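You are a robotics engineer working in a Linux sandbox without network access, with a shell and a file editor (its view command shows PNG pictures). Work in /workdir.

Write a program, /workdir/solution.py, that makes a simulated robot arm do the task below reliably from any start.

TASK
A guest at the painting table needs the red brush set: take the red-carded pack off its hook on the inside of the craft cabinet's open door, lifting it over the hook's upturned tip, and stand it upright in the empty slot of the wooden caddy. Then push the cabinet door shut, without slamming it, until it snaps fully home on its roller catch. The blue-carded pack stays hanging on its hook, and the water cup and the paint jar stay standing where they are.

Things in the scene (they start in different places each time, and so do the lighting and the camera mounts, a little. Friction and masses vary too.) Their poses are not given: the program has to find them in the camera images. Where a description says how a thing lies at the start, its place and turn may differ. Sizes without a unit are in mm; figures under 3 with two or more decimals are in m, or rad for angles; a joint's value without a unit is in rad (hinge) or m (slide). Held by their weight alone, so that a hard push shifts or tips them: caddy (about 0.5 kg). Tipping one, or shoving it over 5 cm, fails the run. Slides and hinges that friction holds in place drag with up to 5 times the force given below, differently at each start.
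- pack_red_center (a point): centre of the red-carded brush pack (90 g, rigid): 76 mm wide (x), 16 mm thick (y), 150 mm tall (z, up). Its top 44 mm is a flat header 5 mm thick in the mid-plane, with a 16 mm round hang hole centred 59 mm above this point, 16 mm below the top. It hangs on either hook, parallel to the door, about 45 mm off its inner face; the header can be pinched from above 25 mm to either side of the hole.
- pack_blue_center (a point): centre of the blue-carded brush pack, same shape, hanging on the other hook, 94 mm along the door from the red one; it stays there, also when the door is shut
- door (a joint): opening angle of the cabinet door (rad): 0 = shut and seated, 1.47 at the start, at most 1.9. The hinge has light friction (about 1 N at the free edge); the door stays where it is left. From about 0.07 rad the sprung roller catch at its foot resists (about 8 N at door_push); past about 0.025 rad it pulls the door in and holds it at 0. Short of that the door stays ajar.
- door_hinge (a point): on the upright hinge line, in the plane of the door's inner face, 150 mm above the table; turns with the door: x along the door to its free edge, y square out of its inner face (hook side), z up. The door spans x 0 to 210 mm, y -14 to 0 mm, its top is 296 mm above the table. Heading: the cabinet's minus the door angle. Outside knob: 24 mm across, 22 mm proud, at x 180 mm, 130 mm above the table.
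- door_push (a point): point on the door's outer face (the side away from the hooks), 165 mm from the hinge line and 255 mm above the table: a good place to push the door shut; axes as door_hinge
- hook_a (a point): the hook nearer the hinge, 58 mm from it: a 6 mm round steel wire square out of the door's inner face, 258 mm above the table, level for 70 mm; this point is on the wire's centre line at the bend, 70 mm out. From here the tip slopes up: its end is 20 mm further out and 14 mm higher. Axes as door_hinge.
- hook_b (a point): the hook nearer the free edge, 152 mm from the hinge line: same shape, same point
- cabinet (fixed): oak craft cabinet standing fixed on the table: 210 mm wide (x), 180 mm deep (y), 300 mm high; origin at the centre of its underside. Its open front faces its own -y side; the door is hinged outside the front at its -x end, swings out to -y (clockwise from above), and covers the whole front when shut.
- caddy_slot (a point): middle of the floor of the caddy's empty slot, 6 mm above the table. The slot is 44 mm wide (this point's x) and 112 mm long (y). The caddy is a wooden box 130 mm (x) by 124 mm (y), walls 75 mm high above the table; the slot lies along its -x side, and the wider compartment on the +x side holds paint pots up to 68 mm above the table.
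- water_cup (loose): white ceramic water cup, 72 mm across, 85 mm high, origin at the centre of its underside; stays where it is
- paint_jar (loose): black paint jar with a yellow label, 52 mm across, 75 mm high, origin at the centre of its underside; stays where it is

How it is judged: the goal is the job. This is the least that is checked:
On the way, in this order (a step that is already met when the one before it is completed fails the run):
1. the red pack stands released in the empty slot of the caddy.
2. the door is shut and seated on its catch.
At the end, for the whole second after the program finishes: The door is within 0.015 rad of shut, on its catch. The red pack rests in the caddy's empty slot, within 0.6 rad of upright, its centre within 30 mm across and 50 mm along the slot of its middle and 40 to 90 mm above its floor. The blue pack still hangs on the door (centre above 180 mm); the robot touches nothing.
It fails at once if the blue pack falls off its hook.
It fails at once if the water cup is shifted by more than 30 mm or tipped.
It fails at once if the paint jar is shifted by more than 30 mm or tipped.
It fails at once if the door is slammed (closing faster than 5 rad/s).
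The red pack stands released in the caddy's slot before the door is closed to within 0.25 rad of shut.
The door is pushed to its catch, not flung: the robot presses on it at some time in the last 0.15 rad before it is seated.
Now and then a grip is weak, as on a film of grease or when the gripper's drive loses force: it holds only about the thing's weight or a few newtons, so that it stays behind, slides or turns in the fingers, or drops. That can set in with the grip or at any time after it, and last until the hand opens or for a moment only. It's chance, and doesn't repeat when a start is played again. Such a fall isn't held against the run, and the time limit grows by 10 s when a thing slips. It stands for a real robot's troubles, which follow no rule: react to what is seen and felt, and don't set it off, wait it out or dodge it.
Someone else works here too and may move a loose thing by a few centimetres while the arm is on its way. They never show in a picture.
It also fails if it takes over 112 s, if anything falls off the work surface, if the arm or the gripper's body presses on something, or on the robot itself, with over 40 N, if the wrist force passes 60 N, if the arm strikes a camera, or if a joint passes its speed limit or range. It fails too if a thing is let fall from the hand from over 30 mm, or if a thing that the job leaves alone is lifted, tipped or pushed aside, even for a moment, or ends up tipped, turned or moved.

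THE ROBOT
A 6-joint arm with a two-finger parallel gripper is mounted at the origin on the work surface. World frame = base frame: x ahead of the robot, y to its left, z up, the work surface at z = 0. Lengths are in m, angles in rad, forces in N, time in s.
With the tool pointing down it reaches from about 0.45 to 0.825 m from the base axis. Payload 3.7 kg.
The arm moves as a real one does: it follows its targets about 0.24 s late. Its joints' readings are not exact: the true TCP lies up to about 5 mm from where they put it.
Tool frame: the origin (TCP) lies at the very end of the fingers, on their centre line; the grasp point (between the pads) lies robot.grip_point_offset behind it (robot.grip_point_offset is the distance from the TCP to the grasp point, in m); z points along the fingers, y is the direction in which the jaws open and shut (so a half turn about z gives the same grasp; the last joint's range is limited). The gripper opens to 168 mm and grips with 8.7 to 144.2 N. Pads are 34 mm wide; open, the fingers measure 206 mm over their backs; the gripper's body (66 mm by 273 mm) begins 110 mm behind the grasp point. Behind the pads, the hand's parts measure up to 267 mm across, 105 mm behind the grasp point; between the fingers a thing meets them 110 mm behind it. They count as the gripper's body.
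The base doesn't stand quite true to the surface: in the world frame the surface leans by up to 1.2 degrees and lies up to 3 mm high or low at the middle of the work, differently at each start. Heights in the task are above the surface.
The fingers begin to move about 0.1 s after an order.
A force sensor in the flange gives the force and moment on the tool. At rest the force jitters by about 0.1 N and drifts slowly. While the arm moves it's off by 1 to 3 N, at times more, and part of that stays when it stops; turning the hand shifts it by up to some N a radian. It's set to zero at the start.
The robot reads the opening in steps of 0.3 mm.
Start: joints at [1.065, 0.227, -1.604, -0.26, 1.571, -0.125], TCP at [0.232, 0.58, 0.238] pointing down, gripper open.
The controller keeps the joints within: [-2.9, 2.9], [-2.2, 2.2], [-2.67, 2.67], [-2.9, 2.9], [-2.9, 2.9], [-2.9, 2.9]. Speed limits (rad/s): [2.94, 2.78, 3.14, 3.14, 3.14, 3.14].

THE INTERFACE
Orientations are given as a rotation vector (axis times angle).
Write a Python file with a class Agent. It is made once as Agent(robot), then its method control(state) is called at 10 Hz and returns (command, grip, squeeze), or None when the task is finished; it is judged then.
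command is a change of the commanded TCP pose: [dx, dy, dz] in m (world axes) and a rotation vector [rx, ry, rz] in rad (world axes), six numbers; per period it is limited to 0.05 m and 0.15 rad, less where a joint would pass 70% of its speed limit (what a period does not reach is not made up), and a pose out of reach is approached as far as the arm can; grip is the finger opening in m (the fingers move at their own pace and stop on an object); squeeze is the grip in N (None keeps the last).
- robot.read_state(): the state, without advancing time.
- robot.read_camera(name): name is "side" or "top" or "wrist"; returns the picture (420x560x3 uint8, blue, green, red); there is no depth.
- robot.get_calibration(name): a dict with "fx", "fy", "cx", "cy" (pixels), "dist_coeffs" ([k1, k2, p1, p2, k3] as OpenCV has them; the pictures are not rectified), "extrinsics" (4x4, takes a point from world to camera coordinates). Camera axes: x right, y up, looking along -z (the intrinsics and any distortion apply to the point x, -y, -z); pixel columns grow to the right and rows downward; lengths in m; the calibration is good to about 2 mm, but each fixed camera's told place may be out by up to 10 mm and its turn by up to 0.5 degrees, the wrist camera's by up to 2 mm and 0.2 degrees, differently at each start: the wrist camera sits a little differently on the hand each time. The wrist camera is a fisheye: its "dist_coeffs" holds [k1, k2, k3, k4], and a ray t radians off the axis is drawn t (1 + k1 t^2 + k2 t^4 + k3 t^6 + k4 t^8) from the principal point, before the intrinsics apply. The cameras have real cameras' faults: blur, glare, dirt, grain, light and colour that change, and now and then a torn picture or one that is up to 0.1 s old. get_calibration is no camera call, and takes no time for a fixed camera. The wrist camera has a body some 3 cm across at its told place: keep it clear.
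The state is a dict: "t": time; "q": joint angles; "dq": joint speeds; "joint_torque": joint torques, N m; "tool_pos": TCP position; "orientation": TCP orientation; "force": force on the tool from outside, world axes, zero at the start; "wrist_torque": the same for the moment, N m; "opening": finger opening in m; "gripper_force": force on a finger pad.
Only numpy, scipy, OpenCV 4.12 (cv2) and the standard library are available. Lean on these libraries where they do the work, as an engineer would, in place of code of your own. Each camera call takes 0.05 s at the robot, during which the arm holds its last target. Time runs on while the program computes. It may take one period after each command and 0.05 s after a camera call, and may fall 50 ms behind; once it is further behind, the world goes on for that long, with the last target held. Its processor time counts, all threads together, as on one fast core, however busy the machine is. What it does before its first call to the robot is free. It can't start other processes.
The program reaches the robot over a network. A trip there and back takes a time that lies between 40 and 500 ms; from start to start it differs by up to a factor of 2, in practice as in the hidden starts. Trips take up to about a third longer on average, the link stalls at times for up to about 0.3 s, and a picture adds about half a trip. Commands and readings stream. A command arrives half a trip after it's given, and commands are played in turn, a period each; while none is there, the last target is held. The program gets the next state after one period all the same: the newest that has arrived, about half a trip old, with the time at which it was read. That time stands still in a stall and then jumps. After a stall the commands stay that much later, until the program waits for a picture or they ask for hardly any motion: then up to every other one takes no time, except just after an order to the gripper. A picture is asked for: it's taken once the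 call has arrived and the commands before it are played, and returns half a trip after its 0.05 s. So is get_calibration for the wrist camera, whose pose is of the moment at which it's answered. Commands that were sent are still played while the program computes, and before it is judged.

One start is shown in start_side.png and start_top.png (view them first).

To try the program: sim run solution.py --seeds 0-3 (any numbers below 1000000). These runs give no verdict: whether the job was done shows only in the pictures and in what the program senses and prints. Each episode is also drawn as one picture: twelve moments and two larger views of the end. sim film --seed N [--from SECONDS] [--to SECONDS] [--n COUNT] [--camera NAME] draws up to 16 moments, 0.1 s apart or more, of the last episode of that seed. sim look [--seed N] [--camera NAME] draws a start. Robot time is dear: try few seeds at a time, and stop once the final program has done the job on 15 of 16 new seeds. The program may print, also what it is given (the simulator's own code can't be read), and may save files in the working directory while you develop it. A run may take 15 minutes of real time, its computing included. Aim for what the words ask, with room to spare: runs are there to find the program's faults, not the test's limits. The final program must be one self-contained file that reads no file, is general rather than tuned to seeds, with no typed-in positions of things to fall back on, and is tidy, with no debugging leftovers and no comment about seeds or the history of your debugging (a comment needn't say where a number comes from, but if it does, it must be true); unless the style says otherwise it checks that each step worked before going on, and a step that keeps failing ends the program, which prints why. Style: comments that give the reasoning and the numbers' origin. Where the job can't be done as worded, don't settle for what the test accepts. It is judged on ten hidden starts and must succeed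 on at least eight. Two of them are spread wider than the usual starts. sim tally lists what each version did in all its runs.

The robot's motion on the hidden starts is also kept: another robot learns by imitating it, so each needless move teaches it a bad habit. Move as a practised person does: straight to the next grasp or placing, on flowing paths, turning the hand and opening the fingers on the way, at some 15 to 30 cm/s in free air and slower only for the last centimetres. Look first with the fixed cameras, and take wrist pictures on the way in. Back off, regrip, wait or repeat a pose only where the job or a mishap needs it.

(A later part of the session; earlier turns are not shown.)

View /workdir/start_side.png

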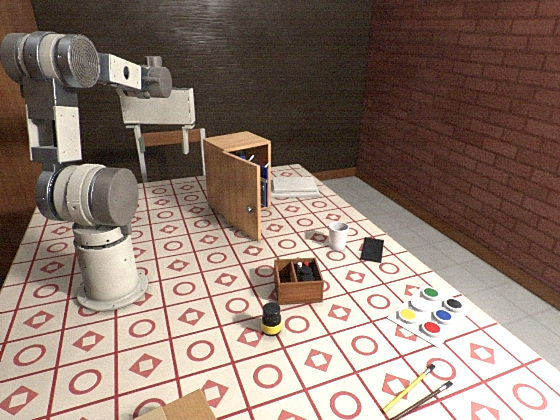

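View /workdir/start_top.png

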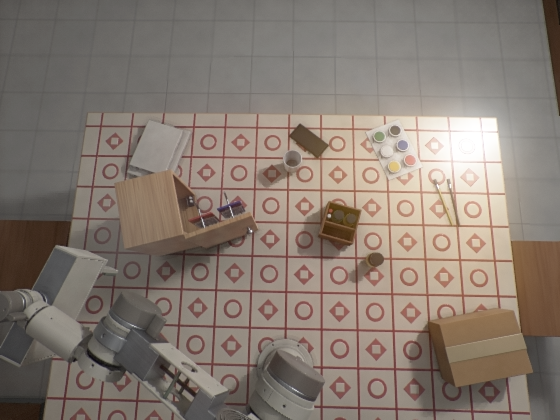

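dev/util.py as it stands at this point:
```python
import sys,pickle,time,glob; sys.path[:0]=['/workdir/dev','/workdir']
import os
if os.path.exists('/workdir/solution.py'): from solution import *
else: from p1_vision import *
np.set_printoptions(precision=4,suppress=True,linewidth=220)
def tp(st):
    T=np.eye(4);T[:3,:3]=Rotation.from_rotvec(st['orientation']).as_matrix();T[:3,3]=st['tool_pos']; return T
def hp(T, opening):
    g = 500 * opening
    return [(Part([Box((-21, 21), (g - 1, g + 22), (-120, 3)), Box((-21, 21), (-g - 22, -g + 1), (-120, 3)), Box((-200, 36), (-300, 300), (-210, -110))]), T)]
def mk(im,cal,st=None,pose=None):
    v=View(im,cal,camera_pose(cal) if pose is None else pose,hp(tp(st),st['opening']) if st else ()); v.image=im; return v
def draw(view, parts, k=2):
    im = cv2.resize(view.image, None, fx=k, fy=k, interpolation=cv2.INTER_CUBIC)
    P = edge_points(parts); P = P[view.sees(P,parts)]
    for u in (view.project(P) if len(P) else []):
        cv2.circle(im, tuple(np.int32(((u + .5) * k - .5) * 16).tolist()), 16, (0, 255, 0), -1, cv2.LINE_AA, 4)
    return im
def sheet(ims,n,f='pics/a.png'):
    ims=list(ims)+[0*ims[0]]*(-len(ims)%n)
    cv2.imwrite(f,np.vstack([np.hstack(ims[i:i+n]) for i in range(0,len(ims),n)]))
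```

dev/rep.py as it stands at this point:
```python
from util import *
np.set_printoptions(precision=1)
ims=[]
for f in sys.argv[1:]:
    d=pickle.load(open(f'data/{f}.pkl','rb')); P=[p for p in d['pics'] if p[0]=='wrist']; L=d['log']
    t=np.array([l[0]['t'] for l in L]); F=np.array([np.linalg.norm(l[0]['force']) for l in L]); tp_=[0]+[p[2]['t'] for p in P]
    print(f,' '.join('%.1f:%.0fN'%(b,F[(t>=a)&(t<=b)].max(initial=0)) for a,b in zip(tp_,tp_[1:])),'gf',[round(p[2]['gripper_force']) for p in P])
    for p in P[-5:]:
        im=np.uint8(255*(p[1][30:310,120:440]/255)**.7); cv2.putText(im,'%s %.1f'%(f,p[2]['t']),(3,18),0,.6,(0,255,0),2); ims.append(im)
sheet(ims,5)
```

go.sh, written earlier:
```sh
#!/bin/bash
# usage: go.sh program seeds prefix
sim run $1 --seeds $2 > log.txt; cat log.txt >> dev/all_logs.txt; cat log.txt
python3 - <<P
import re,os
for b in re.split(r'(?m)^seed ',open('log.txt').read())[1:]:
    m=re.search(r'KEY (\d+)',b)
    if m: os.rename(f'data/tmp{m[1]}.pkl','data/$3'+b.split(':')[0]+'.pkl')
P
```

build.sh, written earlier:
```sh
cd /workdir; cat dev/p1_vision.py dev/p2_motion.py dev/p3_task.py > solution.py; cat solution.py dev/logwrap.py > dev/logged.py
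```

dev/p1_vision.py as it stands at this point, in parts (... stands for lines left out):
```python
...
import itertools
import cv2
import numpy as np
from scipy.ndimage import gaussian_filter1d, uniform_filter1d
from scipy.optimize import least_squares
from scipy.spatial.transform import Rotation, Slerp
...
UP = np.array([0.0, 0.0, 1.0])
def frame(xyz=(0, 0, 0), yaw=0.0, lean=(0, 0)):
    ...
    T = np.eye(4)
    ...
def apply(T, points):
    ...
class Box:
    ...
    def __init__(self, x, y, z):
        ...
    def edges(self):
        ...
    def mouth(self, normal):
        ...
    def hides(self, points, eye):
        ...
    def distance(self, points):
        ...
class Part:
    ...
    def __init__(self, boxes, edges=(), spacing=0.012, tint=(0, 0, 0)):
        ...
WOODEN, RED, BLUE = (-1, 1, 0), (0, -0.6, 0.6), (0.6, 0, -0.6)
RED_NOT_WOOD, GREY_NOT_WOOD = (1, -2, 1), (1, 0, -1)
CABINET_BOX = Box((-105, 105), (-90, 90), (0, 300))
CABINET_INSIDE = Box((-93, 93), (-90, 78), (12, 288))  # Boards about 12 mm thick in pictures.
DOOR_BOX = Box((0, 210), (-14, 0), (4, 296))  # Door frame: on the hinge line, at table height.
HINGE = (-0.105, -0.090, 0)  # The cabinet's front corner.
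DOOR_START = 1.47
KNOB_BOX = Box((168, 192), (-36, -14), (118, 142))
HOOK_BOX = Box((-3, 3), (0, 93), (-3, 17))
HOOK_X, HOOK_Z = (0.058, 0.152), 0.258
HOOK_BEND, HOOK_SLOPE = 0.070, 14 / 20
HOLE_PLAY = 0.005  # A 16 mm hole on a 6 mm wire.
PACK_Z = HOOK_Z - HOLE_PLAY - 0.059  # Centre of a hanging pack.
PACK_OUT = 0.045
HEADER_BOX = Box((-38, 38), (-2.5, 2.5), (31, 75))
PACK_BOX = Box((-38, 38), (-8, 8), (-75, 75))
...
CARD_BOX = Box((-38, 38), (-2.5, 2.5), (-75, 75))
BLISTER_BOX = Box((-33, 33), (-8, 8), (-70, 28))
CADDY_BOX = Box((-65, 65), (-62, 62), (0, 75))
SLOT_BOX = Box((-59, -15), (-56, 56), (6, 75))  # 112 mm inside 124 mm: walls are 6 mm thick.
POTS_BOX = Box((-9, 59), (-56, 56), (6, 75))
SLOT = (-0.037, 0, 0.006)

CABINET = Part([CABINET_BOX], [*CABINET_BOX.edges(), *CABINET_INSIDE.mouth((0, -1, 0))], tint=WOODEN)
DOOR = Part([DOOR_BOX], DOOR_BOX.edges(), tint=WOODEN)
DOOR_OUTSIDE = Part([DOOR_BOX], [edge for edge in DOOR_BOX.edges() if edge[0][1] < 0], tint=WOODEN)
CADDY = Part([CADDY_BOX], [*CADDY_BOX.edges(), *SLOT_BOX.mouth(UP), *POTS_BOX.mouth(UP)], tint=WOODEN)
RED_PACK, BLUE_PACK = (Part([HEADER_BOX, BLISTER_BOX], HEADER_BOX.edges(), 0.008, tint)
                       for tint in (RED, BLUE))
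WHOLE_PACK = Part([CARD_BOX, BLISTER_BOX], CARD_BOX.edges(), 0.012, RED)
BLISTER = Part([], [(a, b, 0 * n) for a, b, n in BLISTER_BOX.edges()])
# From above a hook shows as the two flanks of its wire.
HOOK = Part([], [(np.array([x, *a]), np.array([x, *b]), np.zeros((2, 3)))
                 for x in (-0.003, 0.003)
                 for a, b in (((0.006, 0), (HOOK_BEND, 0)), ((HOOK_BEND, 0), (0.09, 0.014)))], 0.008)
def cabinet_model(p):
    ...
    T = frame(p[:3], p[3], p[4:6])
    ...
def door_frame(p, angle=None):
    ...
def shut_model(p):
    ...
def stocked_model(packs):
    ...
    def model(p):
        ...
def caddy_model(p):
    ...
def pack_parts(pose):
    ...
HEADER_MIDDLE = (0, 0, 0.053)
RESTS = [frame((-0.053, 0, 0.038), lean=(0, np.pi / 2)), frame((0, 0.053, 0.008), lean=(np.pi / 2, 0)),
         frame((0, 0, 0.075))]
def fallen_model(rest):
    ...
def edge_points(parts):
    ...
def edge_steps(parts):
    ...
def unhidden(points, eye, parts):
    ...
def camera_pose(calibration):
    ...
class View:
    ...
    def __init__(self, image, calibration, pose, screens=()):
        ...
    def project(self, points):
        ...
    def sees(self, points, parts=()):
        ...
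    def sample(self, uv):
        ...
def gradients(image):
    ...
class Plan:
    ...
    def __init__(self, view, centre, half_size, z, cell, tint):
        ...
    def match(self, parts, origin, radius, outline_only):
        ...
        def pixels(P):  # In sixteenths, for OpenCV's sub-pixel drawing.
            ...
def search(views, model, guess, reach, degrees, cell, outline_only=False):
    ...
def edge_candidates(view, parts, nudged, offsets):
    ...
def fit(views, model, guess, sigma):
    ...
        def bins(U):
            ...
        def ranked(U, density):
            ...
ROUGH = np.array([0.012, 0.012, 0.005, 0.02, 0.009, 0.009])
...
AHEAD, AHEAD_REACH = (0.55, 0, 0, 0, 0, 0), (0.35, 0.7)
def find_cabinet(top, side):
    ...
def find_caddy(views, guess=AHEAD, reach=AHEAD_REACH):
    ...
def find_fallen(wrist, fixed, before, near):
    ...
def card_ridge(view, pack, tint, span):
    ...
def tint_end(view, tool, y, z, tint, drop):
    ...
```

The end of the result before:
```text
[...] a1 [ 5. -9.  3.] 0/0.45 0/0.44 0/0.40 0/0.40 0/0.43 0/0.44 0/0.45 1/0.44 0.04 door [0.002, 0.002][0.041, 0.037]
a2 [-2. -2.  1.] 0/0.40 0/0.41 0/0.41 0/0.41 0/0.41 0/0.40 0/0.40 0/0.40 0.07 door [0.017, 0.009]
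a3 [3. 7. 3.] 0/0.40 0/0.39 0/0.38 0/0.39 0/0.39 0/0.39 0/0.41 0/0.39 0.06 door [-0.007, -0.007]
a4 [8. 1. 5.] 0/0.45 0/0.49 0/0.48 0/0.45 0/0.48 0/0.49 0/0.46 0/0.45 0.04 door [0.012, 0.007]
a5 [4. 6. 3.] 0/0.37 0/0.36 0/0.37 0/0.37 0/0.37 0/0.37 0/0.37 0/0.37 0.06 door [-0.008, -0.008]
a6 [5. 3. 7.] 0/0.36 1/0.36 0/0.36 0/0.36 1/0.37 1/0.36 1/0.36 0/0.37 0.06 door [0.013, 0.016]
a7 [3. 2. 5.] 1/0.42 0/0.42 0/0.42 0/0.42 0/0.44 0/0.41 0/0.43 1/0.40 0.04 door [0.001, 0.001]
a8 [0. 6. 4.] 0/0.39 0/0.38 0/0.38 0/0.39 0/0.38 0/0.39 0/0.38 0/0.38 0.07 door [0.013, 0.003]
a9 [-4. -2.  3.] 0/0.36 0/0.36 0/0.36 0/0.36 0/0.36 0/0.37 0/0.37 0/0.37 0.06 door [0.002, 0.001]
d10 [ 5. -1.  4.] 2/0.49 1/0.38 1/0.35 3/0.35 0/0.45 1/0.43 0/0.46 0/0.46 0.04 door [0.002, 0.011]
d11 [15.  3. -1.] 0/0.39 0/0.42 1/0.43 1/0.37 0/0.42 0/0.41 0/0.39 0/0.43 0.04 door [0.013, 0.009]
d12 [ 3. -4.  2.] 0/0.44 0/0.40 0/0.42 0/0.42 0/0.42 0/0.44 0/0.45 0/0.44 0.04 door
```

```bash
cd /workdir; cat > dev/t13.py <<'E'
from util import *
rng=np.random.default_rng(1)
d=pickle.load(open(f'data/a0.pkl','rb')); P=d['pics']; c=d['cal']
v=mk(P[2][1],c['wrist'],P[2][2],tp(P[2][2])@d['mount']); g0=d['fits'][1][1]; r=1; M=stocked_model((BLUE_PACK,RED_PACK))
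ref=fit([v],M,g0,[*ROUGH,.008,.004,.004])[0]; pos=lambda p:apply(door_frame(p),(HOOK_X[r],p[7+r],.25)); print(ref)
for a in np.arange(8)*np.pi/4:
    g=g0.copy(); g[:2]+=(pos(ref)-pos(g0))[:2]+.024*np.array([np.cos(a),np.sin(a)]); g[3]+=rng.normal()*.01
    p,q=fit([v],M,g,[*ROUGH,.008,.004,.004]); print(p,q,pos(p)-pos(ref))
    if np.linalg.norm(pos(p)-pos(ref))>.005: bad=p
sheet([draw(v,M(x),2.5)[:800,450:1400] for x in (ref,bad)],2)
E
OPENBLAS_NUM_THREADS=1 python3 dev/t13.py
```

View /workdir/pics/a.png

```text
[ 0.5555  0.191   0.0066 -0.107   0.0012 -0.0023  1.4699  0.0476  0.0427]
[ 0.555   0.1913  0.0065 -0.1065  0.0021 -0.0005  1.4708  0.0476  0.0428] 0.3299488789157983 [-0.     -0.     -0.0001]
[ 0.5552  0.1912  0.0067 -0.1072  0.0018 -0.0011  1.4706  0.0476  0.0428] 0.32141152112697113 [-0.0001  0.      0.0001]
[ 0.5554  0.1912  0.0064 -0.1064  0.0018 -0.0022  1.4711  0.0476  0.0428] 0.3303202078227627 [-0.     -0.     -0.0003]
[ 0.5554  0.191   0.0066 -0.1066  0.0011 -0.0022  1.4709  0.0477  0.0428] 0.31600527828074715 [ 0. -0.  0.]
[ 0.5549  0.1916  0.007  -0.1073  0.0034  0.0001  1.4703  0.0476  0.0426] 0.3247836481320989 [-0.0002  0.      0.0001]
[ 0.5549  0.1927 -0.0045 -0.1127  0.0072 -0.006   1.4639  0.0503  0.0453] 0.32082415428276806 [ 0.0007  0.0009 -0.0127]
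[ 0.5551  0.1915  0.007  -0.1072  0.003  -0.0006  1.4706  0.0476  0.0427] 0.3224053933578464 [-0.0001  0.0001  0.0001]
[ 0.555   0.1925 -0.005  -0.1126  0.0058 -0.0064  1.4642  0.0504  0.0454] 0.320750678407501 [ 0.0007  0.0009 -0.0129]
```

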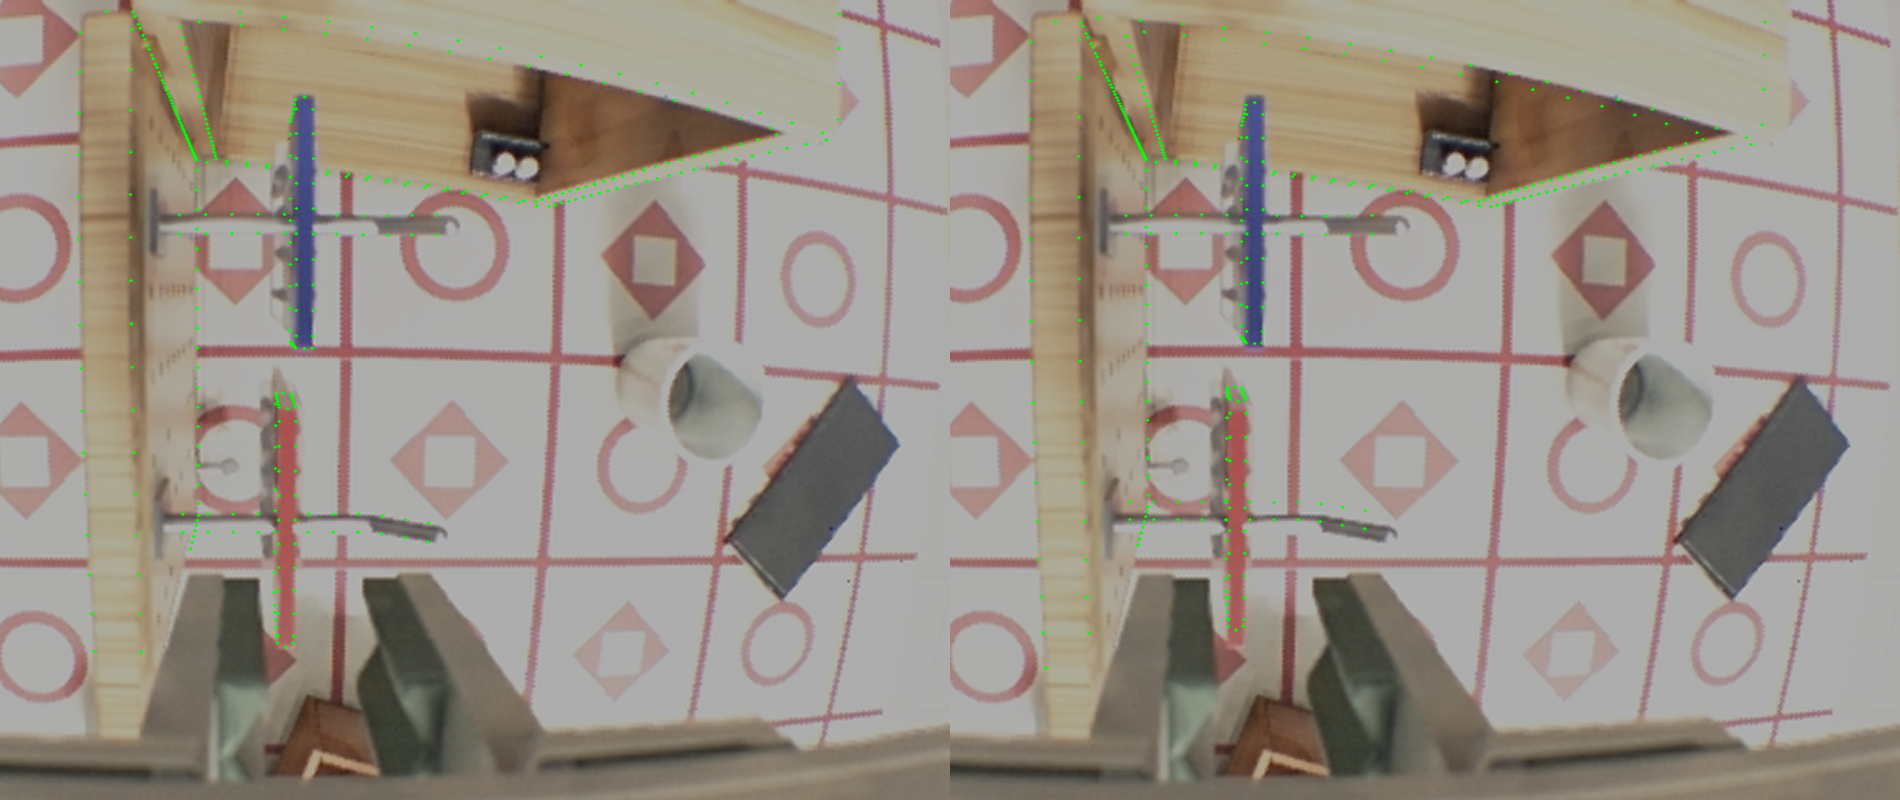

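```bash
cd /workdir; python3 - <<'E'
s=open('dev/p1_vision.py').read()
if 'CARD_ENDS' not in s:
  s=s.replace('''RED_PACK, BLUE_PACK = (Part([HEADER_BOX, BLISTER_BOX], HEADER_BOX.edges(), 0.008, tint)
                       for tint in (RED, BLUE))''','''# The ends of a card's top edge are short but sharp, and tell the distance: they count extra.
CARD_ENDS = [(a, b, n) for a, b, n in HEADER_BOX.edges() if a[1] != b[1] and a[2] == HEADER_BOX.hi[2]]
RED_PACK, BLUE_PACK = (
    Part([HEADER_BOX, BLISTER_BOX], [*HEADER_BOX.edges(), *5 * CARD_ENDS], 0.008, tint)
    for tint in (RED, BLUE))''')
open('dev/p1_vision.py','w').write(s)
E
sh dev/build.sh; OPENBLAS_NUM_THREADS=1 python3 dev/t12.py | cut -c1-90; dev/go.sh dev/logged.py 13-20 a | grep -v -e KEY -e drawn -e 'fit 1 '; python3 dev/rep.py a{13..20}
```

View /workdir/pics/a.png

```text
a0 [-4. -1.  5.] 0/0.33 0/0.34 0/0.34 1/0.33 0/0.33 0/0.34 0/0.33 1/0.33 0.09 door [0.011,
a1 [ 5. -9.  4.] 0/0.44 0/0.45 2/0.34 2/0.33 0/0.43 0/0.45 0/0.44 0/0.45 0.04 door [0.002,
a2 [-2. -2.  1.] 0/0.42 0/0.42 0/0.41 0/0.42 0/0.42 0/0.42 0/0.41 0/0.42 0.08 door [0.017,
a3 [2. 7. 3.] 0/0.40 0/0.40 0/0.39 0/0.40 0/0.40 0/0.41 0/0.42 0/0.41 0.08 door [-0.007, -
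a4 [8. 1. 5.] 0/0.46 1/0.46 0/0.46 0/0.45 0/0.43 0/0.46 0/0.45 0/0.44 0.05 door [0.012, 0.
a5 [4. 6. 3.] 0/0.38 0/0.38 0/0.39 0/0.40 0/0.39 0/0.40 0/0.39 0/0.39 0.08 door [-0.008, -
a6 [5. 3. 7.] 0/0.39 0/0.38 0/0.38 0/0.38 0/0.38 0/0.37 0/0.38 0/0.38 0.08 door [0.013, 0.
a7 [3. 2. 5.] 1/0.44 1/0.44 1/0.39 2/0.40 0/0.39 2/0.42 1/0.42 1/0.38 0.05 door [0.001, 0.
a8 [0. 6. 4.] 0/0.39 0/0.40 0/0.40 0/0.40 0/0.39 0/0.40 0/0.40 0/0.39 0.08 door [0.013, 0.
a9 [-4. -2.  3.] 0/0.39 0/0.38 0/0.38 0/0.38 0/0.39 0/0.37 0/0.39 0/0.39 0.08 door [0.002,
d10 [ 5. -0.  4.] 2/0.48 1/0.37 0/0.35 0/0.40 1/0.40 1/0.44 0/0.45 1/0.44 0.05 door [0.002
d11 [15.  3. -1.] 0/0.42 0/0.41 0/0.41 1/0.37 0/0.41 0/0.42 0/0.42 0/0.41 0.05 door [0.013
d12 [ 3. -3.  4.] 2/0.44 1/0.41 1/0.40 1/0.39 2/0.42 2/0.44 0/0.44 2/0.44 0.05 door 
seed 13: ran (24.25 s, 0.92 s of it while the program computed)
  peaks (forces smoothed over 0.04 s; joint_speed as a share of its limit): {'wrist_N': 15.29, 'joint_speed': 0.23}; upsets: ['caddy was moved 32 mm at 11.1 s']
  printed:
       fit 2 model [ 0.6083  0.2231  0.0054 -0.0358  0.0106  0.0054  1.472   0.0481  0.0459] 0.49
       fit 3 <lambda> [0.0003 0.0004] 0.33
       fit 3 model [ 0.6083  0.2232  0.0051 -0.0332  0.0106  0.005   1.471   0.049   0.0459] 0.41
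       fit 4 caddy_model [ 0.4529 -0.3434  0.0018 -0.1781 -0.0035 -0.0003] 0.52
       fit 5 caddy_model [ 0.4545 -0.3424  0.0019 -0.1826 -0.0014 -0.005 ] 0.59
       fit 7 shut_model [ 0.6081  0.2216  0.0051 -0.0353  0.011   0.0053 -0.0113] 0.39
    Done: the red pack stands in the caddy and the door is shut.
seed 14: ran (25.83 s, 0.88 s of it while the program computed)
  peaks (forces smoothed over 0.04 s; joint_speed as a share of its limit): {'wrist_N': 15.45, 'joint_speed': 0.3}
  printed:
       fit 2 model [ 0.5035  0.2081  0.0016  0.345  -0.0069 -0.0106  1.4653  0.0455  0.046 ] 0.48
    The pinch is not sound; taking it again.
       fit 4 <lambda> [ 0.0001 -0.0004] 0.32
       fit 4 model [ 0.5046  0.2089  0.0022  0.3418 -0.0066 -0.0125  1.4715  0.0456  0.046 ] 0.47
       fit 5 caddy_model [ 0.596  -0.2478  0.0058 -0.0362 -0.0124 -0.0043] 0.45
       fit 6 caddy_model [ 0.5972 -0.2464  0.006  -0.0343 -0.0064 -0.0084] 0.48
       fit 8 shut_model [ 0.5043  0.2084  0.0013  0.3348 -0.0066 -0.0107 -0.0081] 0.46
    Done: the red pack stands in the caddy and the door is shut.
seed 15: ran (24.77 s, 0.91 s of it while the program computed)
  peaks (forces smoothed over 0.04 s; joint_speed as a share of its limit): {'wrist_N': 31.26, 'joint_speed': 0.29}
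  printed:
       fit 2 model [ 0.6615  0.2047  0.004  -0.5227 -0.0006 -0.0128  1.4679  0.0478  0.0476] 0.44
       fit 3 <lambda> [ 0.0006 -0.0024] 0.32
       fit 3 model [ 0.6615  0.2055  0.0036 -0.5225 -0.0009 -0.0131  1.4704  0.0463  0.0476] 0.43
       fit 4 caddy_model [ 0.4652 -0.3138 -0.0042 -0.1218  0.0021 -0.0013] 0.46
       fit 5 caddy_model [ 0.4671 -0.3128 -0.0038 -0.127   0.0059 -0.0064] 0.51
       fit 7 shut_model [ 0.6615  0.2065  0.0051 -0.5211 -0.0006 -0.0128 -0.0024] 0.39
    Done: the red pack stands in the caddy and the door is shut.
seed 16: ran (27.22 s, 0.88 s of it while the program computed)
  peaks (forces smoothed over 0.04 s; joint_speed as a share of its limit): {'wrist_N': 13.07, 'joint_speed': 0.34}; upsets: ['caddy was moved 20 mm at 11.6 s']
  printed:
       fit 2 model [ 0.4434  0.3996  0.0036  0.5164 -0.0069  0.002   1.4616  0.0462  0.045 ] 0.44
       fit 3 <lambda> [ 0.     -0.0004] 0.35
       fit 3 model [ 0.4437  0.4003  0.0044  0.5167 -0.0061 -0.0006  1.4684  0.0459  0.045 ] 0.42
    The pack has shifted in the fingers.
       fit 4 caddy_model [ 0.6117 -0.1411  0.0066  0.3094 -0.0051 -0.0155] 0.52
       fit 5 caddy_model [ 0.6124 -0.1391  0.0067  0.3087 -0.0067 -0.0223] 0.51
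       fit 7 shut_model [ 0.4429  0.3999  0.0046  0.5103 -0.0063  0.002  -0.0089] 0.45
    Done: the red pack stands in the caddy and the door is shut.
seed 17: ran (24.17 s, 0.78 s of it while the program computed)
  peaks (forces smoothed over 0.04 s; joint_speed as a share of its limit): {'wrist_N': 18.29, 'joint_speed': 0.23}
  printed:
       fit 2 model [ 0.6286  0.3121  0.0092  0.0415  0.0118 -0.0048  1.4678  0.042   0.0468] 0.44
       fit 3 <lambda> [ 0.0009 -0.0009] 0.28
       fit 3 model [ 0.6279  0.3125  0.0096  0.041   0.0122 -0.0081  1.469   0.0432  0.0468] 0.45
       fit 4 caddy_model [ 0.4986 -0.2493  0.0016 -0.2437  0.0096 -0.009 ] 0.48
       fit 5 caddy_model [ 0.4999 -0.2486  0.0012 -0.2408  0.0142 -0.0107] 0.55
       fit 7 shut_model [ 0.6275  0.3117  0.0103  0.0392  0.0117 -0.005  -0.0131] 0.49
    Done: the red pack stands in the caddy and the door is shut.
seed 18: ran (26.19 s, 1.07 s of it while the program computed)
  peaks (forces smoothed over 0.04 s; joint_speed as a share of its limit): {'wrist_N': 16.26, 'joint_speed': 0.23}; upsets: ['caddy was moved 35 mm at 13.1 s']
  printed:
       fit 2 model [ 0.645   0.2942  0.0088  0.0885  0.0042 -0.0186  1.4715  0.0437  0.0421] 0.41
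       fit 3 <lambda> [ 0.0002 -0.0001] 0.37
       fit 3 model [ 0.6455  0.2945  0.0095  0.0872  0.0035 -0.0205  1.4729  0.044   0.0421] 0.38
       fit 4 caddy_model [ 0.5183 -0.1958  0.0063 -0.2703  0.0047 -0.009 ] 0.45
       fit 5 caddy_model [ 0.5511 -0.1792  0.0067 -0.2727 -0.0009 -0.0293] 0.47
       fit 6 caddy_model [ 0.5515 -0.1791  0.0053 -0.2709 -0.0013 -0.0333] 0.53
       fit 8 shut_model [ 0.6446  0.297   0.0086  0.0892  0.0036 -0.0187  0.0121] 0.44
    Done: the red pack stands in the caddy and the door is shut.
seed 19: ran (24.08 s, 0.81 s of it while the program computed)
  peaks (forces smoothed over 0.04 s; joint_speed as a share of its limit): {'wrist_N': 41.63, 'joint_speed': 0.29}
  printed:
       fit 2 model [ 0.6191  0.3202  0.0055 -0.5184  0.0052 -0.0125  1.4696  0.0475  0.046 ] 0.48
       fit 3 <lambda> [ 0.0004 -0.0013] 0.29
       fit 3 model [ 0.6183  0.321   0.0057 -0.5141  0.0047 -0.0135  1.4696  0.0474  0.046 ] 0.44
       fit 4 caddy_model [ 0.5317 -0.3202  0.0001 -0.3254  0.0113 -0.0073] 0.47
       fit 5 caddy_model [ 0.533  -0.3201 -0.0014 -0.3251  0.0116 -0.0147] 0.55
       fit 7 shut_model [ 0.6179  0.3211  0.007  -0.5178  0.0056 -0.0131 -0.0091] 0.39
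    Done: the red pack stands in the caddy and the door is shut.
seed 20: ran (27.33 s, 1.11 s of it while the program computed)
  peaks (forces smoothed over 0.04 s; joint_speed as a share of its limit): {'wrist_N': 12.06, 'joint_speed': 0.3}; upsets: ['caddy was moved 26 mm at 10.5 s']
  printed:
       fit 2 model [ 0.5376  0.2399  0.0034  0.065  -0.009  -0.0146  1.4693  0.0453  0.0431] 0.43
       fit 3 <lambda> [ 0.0003 -0.0003] 0.29
       fit 3 model [ 0.5383  0.2403  0.0038  0.0634 -0.0117 -0.0146  1.4723  0.0449  0.0428] 0.36
    The pack has shifted in the fingers.
       fit 4 caddy_model [ 0.5231 -0.2293  0.0074 -0.0242 -0.0057 -0.005 ] 0.5
    The pack has shifted in the fingers.
       fit 5 caddy_model [ 0.525  -0.2295  0.0073 -0.015  -0.0204 -0.0169] 0.48
       fit 6 caddy_model [ 0.525  -0.2299  0.0071 -0.0122 -0.024  -0.0201] 0.49
       fit 8 shut_model [ 0.5365  0.2432  0.0018  0.0664 -0.0091 -0.0149  0.0124] 0.49
    Done: the red pack stands in the caddy and the door is shut.
8 run
a13 5.3:3N 7.6:2N 12.0:6N 14.1:1N 16.2:1N 22.8:15N gf [0, 20, 20, 20, 0, 0]
a14 5.4:3N 7.8:1N 9.5:1N 13.8:5N 15.8:2N 18.0:2N 24.4:16N gf [0, 16, 20, 20, 20, 0, 0]
a15 5.4:3N 7.8:2N 12.2:9N 14.2:1N 16.4:1N 23.3:32N gf [0, 20, 20, 20, 0, 0]
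a16 5.4:3N 7.9:3N 12.6:5N 14.8:3N 18.7:7N 25.8:13N gf [0, 20, 20, 20, 0, 0]
a17 4.9:2N 7.3:2N 12.0:7N 14.0:1N 16.2:1N 22.8:19N gf [0, 20, 20, 20, 0, 0]
a18 5.2:3N 7.5:2N 12.1:5N 14.0:11N 16.1:14N 18.4:2N 24.8:14N gf [0, 20, 20, 20, 20, 0, 0]
a19 4.5:3N 6.7:1N 11.2:6N 13.0:3N 15.3:2N 22.7:42N gf [0, 20, 20, 20, 0, 0]
a20 5.4:3N 7.8:3N 11.6:10N 13.6:3N 16.0:11N 19.7:2N 25.9:13N gf [0, 20, 20, 20, 20, 0, 0]
```

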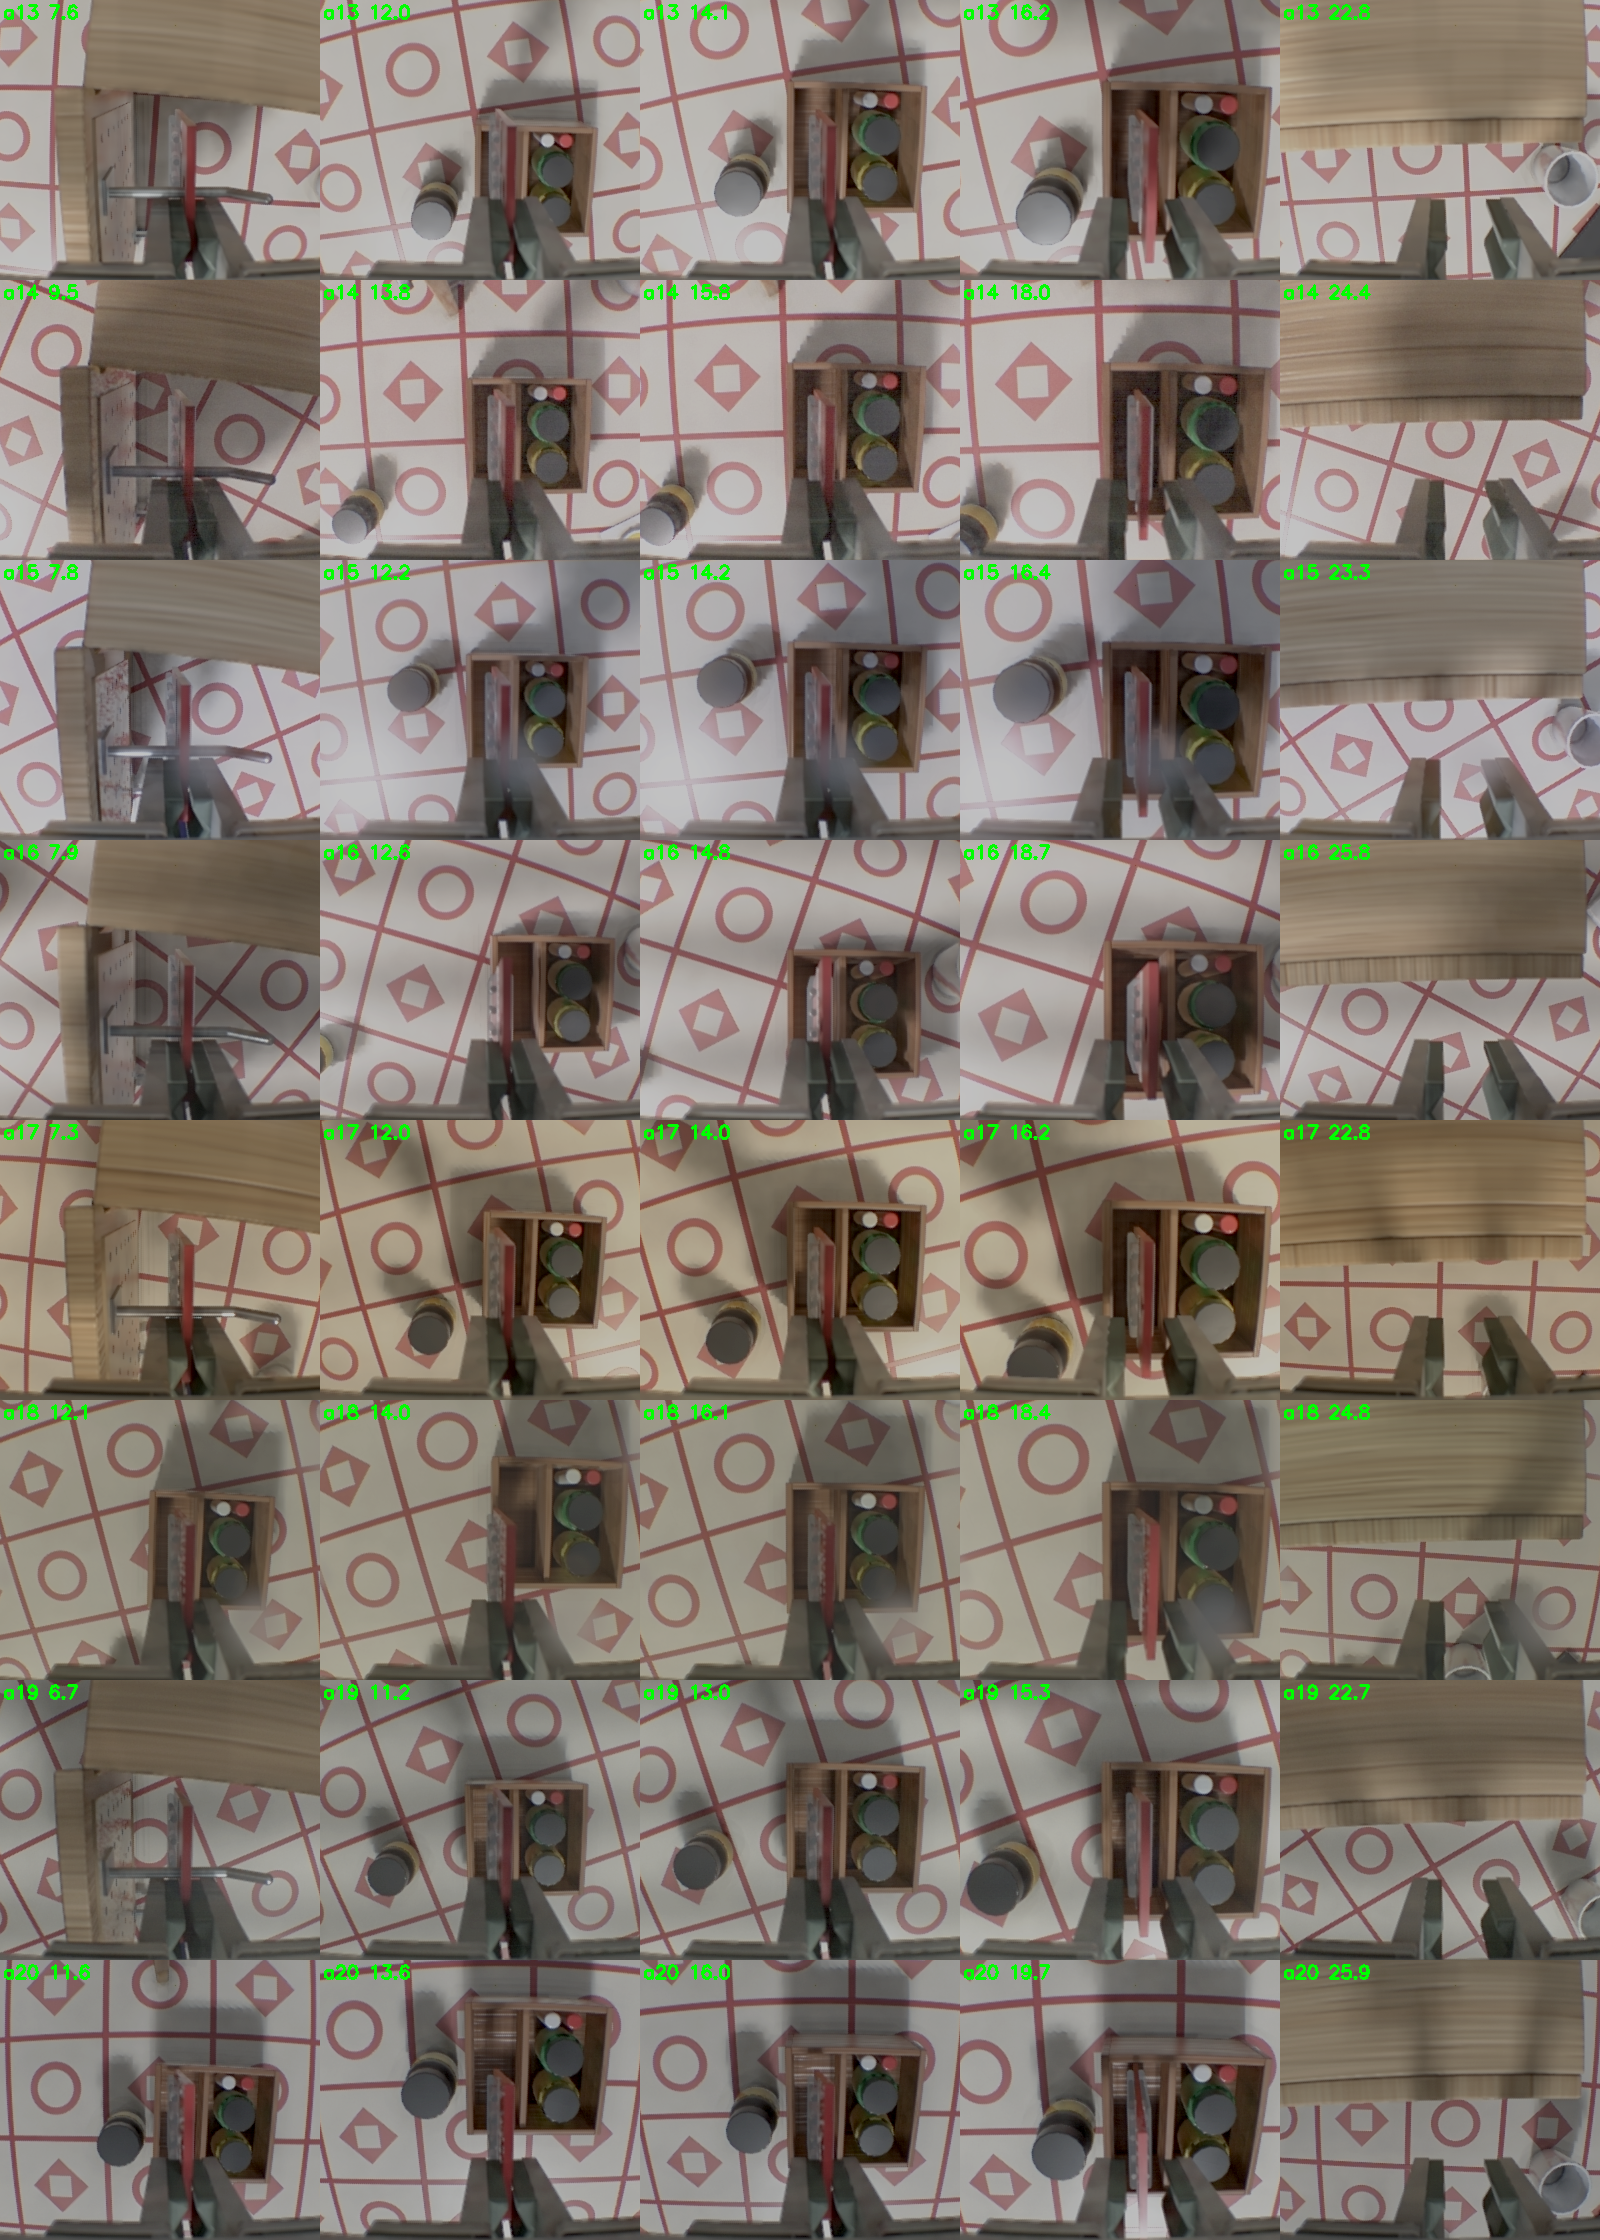

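```bash
cd /workdir; cat > dev/t14.py <<'E'
from util import *
np.set_printoptions(precision=1)
for f in sys.argv[1:]:
    d=pickle.load(open(f'data/{f}.pkl','rb')); A=Agent.__new__(Agent); A.cabinet=d['cabinet']; A.grip=d['log'][-1][2]
    home=A.pushing(0)[:3,3]; R=door_frame(A.cabinet,0)[:3,:3]; t0=d['pics'][-2][2]['t']; o=[]
    for st,T,g in d['log']:
        gap=(home-st['tool_pos'])@R[:,1]*1e3
        if st['t']>t0 and gap<20: o.append('%.1f(%.1f):%.0f/%.0f'%(gap,(home-T[:3,3])@R[:,1]*1e3,-st['force']@R[:,1],np.linalg.norm(st['force'])))
    print(f,*o)
    D=np.linalg.inv(door_frame(A.cabinet)); o=[]
    for st,T,g in d['log']:
        q=apply(D,st['tool_pos'])
        if g==0 and q[0]<.2 and .05<q[1]<.1 and st['t']<t0: o.append('%.0f,%.0f:%.0f,%.0f,%.0f'%(q[1]*1e3,q[2]*1e3-234,*(D[:3,:3]@st['force'])))
    print('    hook',*o)
E
python3 dev/t14.py a{13..20}
```

```text
a13 17.2(3.3):5/7 14.3(1.9):5/6 11.8(0.7):5/7 10.6(-0.2):10/13 9.6(-0.9):12/15 8.7(-1.4):12/15 6.9(-1.9):10/13 5.6(-2.4):8/10 4.2(-2.9):8/9 2.3(-1.1):3/4 0.9(4.1):8/9 0.9(12.5):10/10 0.9(22.9):10/10 0.9(31.8):10/10 1.0(37.4):12/14 1.0(39.7):11/14 1.0(39.8):6/8 1.8(39.8):-0/2 7.9(39.8):-1/1 13.7(39.8):0/2
    hook 51,1:1,0,-1 55,2:1,-0,-1 59,4:0,-0,-1 63,5:1,-0,-0 67,6:1,0,-1 71,8:1,-0,-1 76,10:1,1,-1 80,13:1,-0,-1 84,16:1,0,-1 88,19:1,-1,-1 92,22:1,-1,-2 98,26:1,-1,-1
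a14 19.7(2.0):5/7 14.8(0.8):5/6 12.5(-0.1):4/6 10.2(-0.8):9/12 8.8(-1.4):10/13 8.2(-1.9):12/15 7.0(-2.4):11/15 5.4(-2.9):9/12 2.7(-1.0):5/6 0.9(4.1):2/2 -0.5(12.6):5/7 -0.5(23.0):7/9 -0.5(32.1):10/12 -0.5(37.8):12/15 -0.5(40.1):12/16 -0.4(40.2):8/10 0.8(40.2):-1/1 6.0(40.2):-1/2 15.0(40.2):0/0
    hook 51,2:0,-0,-2 53,3:0,-0,-1 58,4:0,-0,-1 62,5:0,0,-2 66,6:-0,0,-2 70,7:-0,1,-1 74,9:-0,0,-1 78,11:-1,-0,-1 82,14:-0,0,-2 87,17:0,-0,-2 89,19:-0,0,-1 96,24:-0,-1,-1
a15 19.6(3.5):5/6 15.4(2.0):4/6 12.7(0.8):4/6 10.3(-0.1):5/7 8.2(-0.8):12/16 6.7(-1.3):11/16 5.6(-1.8):10/14 3.4(-2.3):8/10 2.3(-0.5):6/8 0.3(4.6):0/0 -0.1(13.0):-0/1 -0.4(23.3):16/24 -0.4(32.1):19/28 -0.4(37.6):22/32 -0.3(39.8):15/21 0.6(39.9):-1/1 6.8(39.9):-1/1 14.7(39.9):-0/1
    hook 51,1:0,-1,-1 51,1:-0,-1,-1 58,4:0,-0,-0 63,5:0,-0,-1 67,6:-0,-0,-1 71,7:-0,-0,-1 71,7:-0,-0,-1 71,7:-0,-0,-1 83,14:0,-0,-1 86,16:-0,-0,-1 90,19:0,-1,-2 92,20:0,-1,-1 96,23:0,-1,-1
a16 16.4(1.1):4/7 14.3(0.1):5/7 11.9(-0.7):5/7 10.3(-1.2):5/8 8.8(-1.7):10/11 7.7(-2.2):12/13 6.3(-2.7):12/12 5.1(-3.2):10/11 3.6(-3.7):8/9 2.1(-4.2):7/9 0.8(-2.4):4/5 -1.0(2.8):0/2 -1.2(11.3):7/8 -1.2(22.0):8/10 -1.2(31.3):10/12 -1.1(37.3):11/13 -1.1(40.0):11/13 -1.1(40.1):2/4 0.5(40.1):-1/2 5.9(40.1):-1/2 15.0(40.1):-0/2
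    hook 52,2:1,2,-1 58,4:0,2,-1 63,5:0,2,-0 67,5:0,2,-1 71,7:0,0,-0 74,9:0,0,0 78,11:-0,1,1 82,14:-0,0,0 86,16:1,1,0 90,19:1,2,-1 95,23:0,2,-1
a17 15.4(2.4):3/5 12.1(1.1):3/4 11.0(0.1):7/11 9.9(-0.7):9/14 8.2(-1.2):8/13 7.1(-1.7):7/11 4.8(-2.2):6/7 2.3(-0.4):1/1 1.3(4.7):8/9 1.3(13.1):10/13 1.4(23.4):12/15 1.4(32.1):14/19 1.4(37.6):15/18 1.5(39.7):7/8 2.1(39.8):-1/2 6.8(39.8):-2/2 14.7(39.8):-1/1
    hook 52,3:0,-1,-0 56,4:1,-1,-0 60,5:-0,-2,-0 65,6:1,-1,-1 70,7:-1,-1,-1 74,9:0,-1,-1 78,12:-0,-1,-0 81,14:0,-1,-1 86,17:1,-1,-0 89,20:-0,-1,-1 96,25:0,-1,-1
a18 17.6(3.3):7/7 14.1(1.9):7/7 12.0(0.7):7/7 10.4(-0.2):6/7 9.4(-0.9):11/11 8.0(-1.4):12/12 7.3(-1.9):13/14 6.6(-2.4):13/14 5.0(-2.9):11/11 3.3(-3.4):9/9 2.4(-3.9):10/10 1.6(-2.1):8/9 -0.7(3.1):2/2 -0.9(11.6):9/9 -0.9(22.2):10/10 -0.9(31.4):11/11 -0.8(37.3):9/10 -0.8(39.8):4/4 3.7(39.9):0/2 9.7(39.9):1/1
    hook 51,2:1,-1,-1 55,3:1,-1,-1 59,4:1,-1,-1 63,5:1,-1,-1 67,6:2,-0,-1 72,8:2,-0,-1 76,10:1,-1,-1 80,12:2,-0,-1 85,16:1,-0,-1 88,18:2,-1,-1 95,23:1,-1,-1
a19 14.0(1.4):4/6 11.8(0.3):4/7 9.4(-0.5):9/12 8.1(-1.1):9/12 6.4(-1.6):11/15 4.8(-2.1):9/13 3.4(-2.6):10/13 2.1(-0.8):6/8 1.3(4.3):3/5 -0.4(12.8):10/13 -0.5(23.1):22/30 -0.6(32.0):26/36 -0.6(37.5):31/42 -0.6(39.7):29/39 -0.0(39.8):-1/2 3.8(39.8):-1/2 12.5(39.8):-0/1 19.3(39.8):-1/1
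    hook 52,2:-0,-0,-1 56,4:-0,-0,-2 61,5:-0,-0,-1 63,5:0,-0,-2 69,7:-0,-0,-2 74,9:-0,-1,-2 78,12:-1,-0,-2 82,14:-0,-0,-1 86,17:-0,-0,-2 88,19:-1,-1,-2 94,23:-1,-0,-2
a20 19.1(4.2):2/4 14.4(2.8):2/3 13.9(1.4):2/4 13.9(0.4):2/4 9.0(-0.5):7/10 8.1(-1.1):9/13 7.3(-1.6):8/12 6.4(-2.1):8/11 4.4(-2.6):5/7 3.0(-0.8):4/4 0.4(4.4):-0/2 -0.2(12.8):5/8 -0.2(23.3):7/11 -0.2(32.2):9/12 -0.2(37.8):10/13 -0.2(40.1):6/6 0.5(40.2):-1/2 5.6(40.2):-1/1 14.2(40.2):0/1
    hook 53,3:0,-3,-1 57,4:1,-3,-0 62,5:1,-2,-1 66,6:0,-2,-1 70,7:0,-2,-1 74,9:0,-2,-1 79,12:0,-2,0 82,14:0,-2,-1 88,18:0,-2,-1 92,21:1,-3,-1 98,25:-0,-3,-0
```

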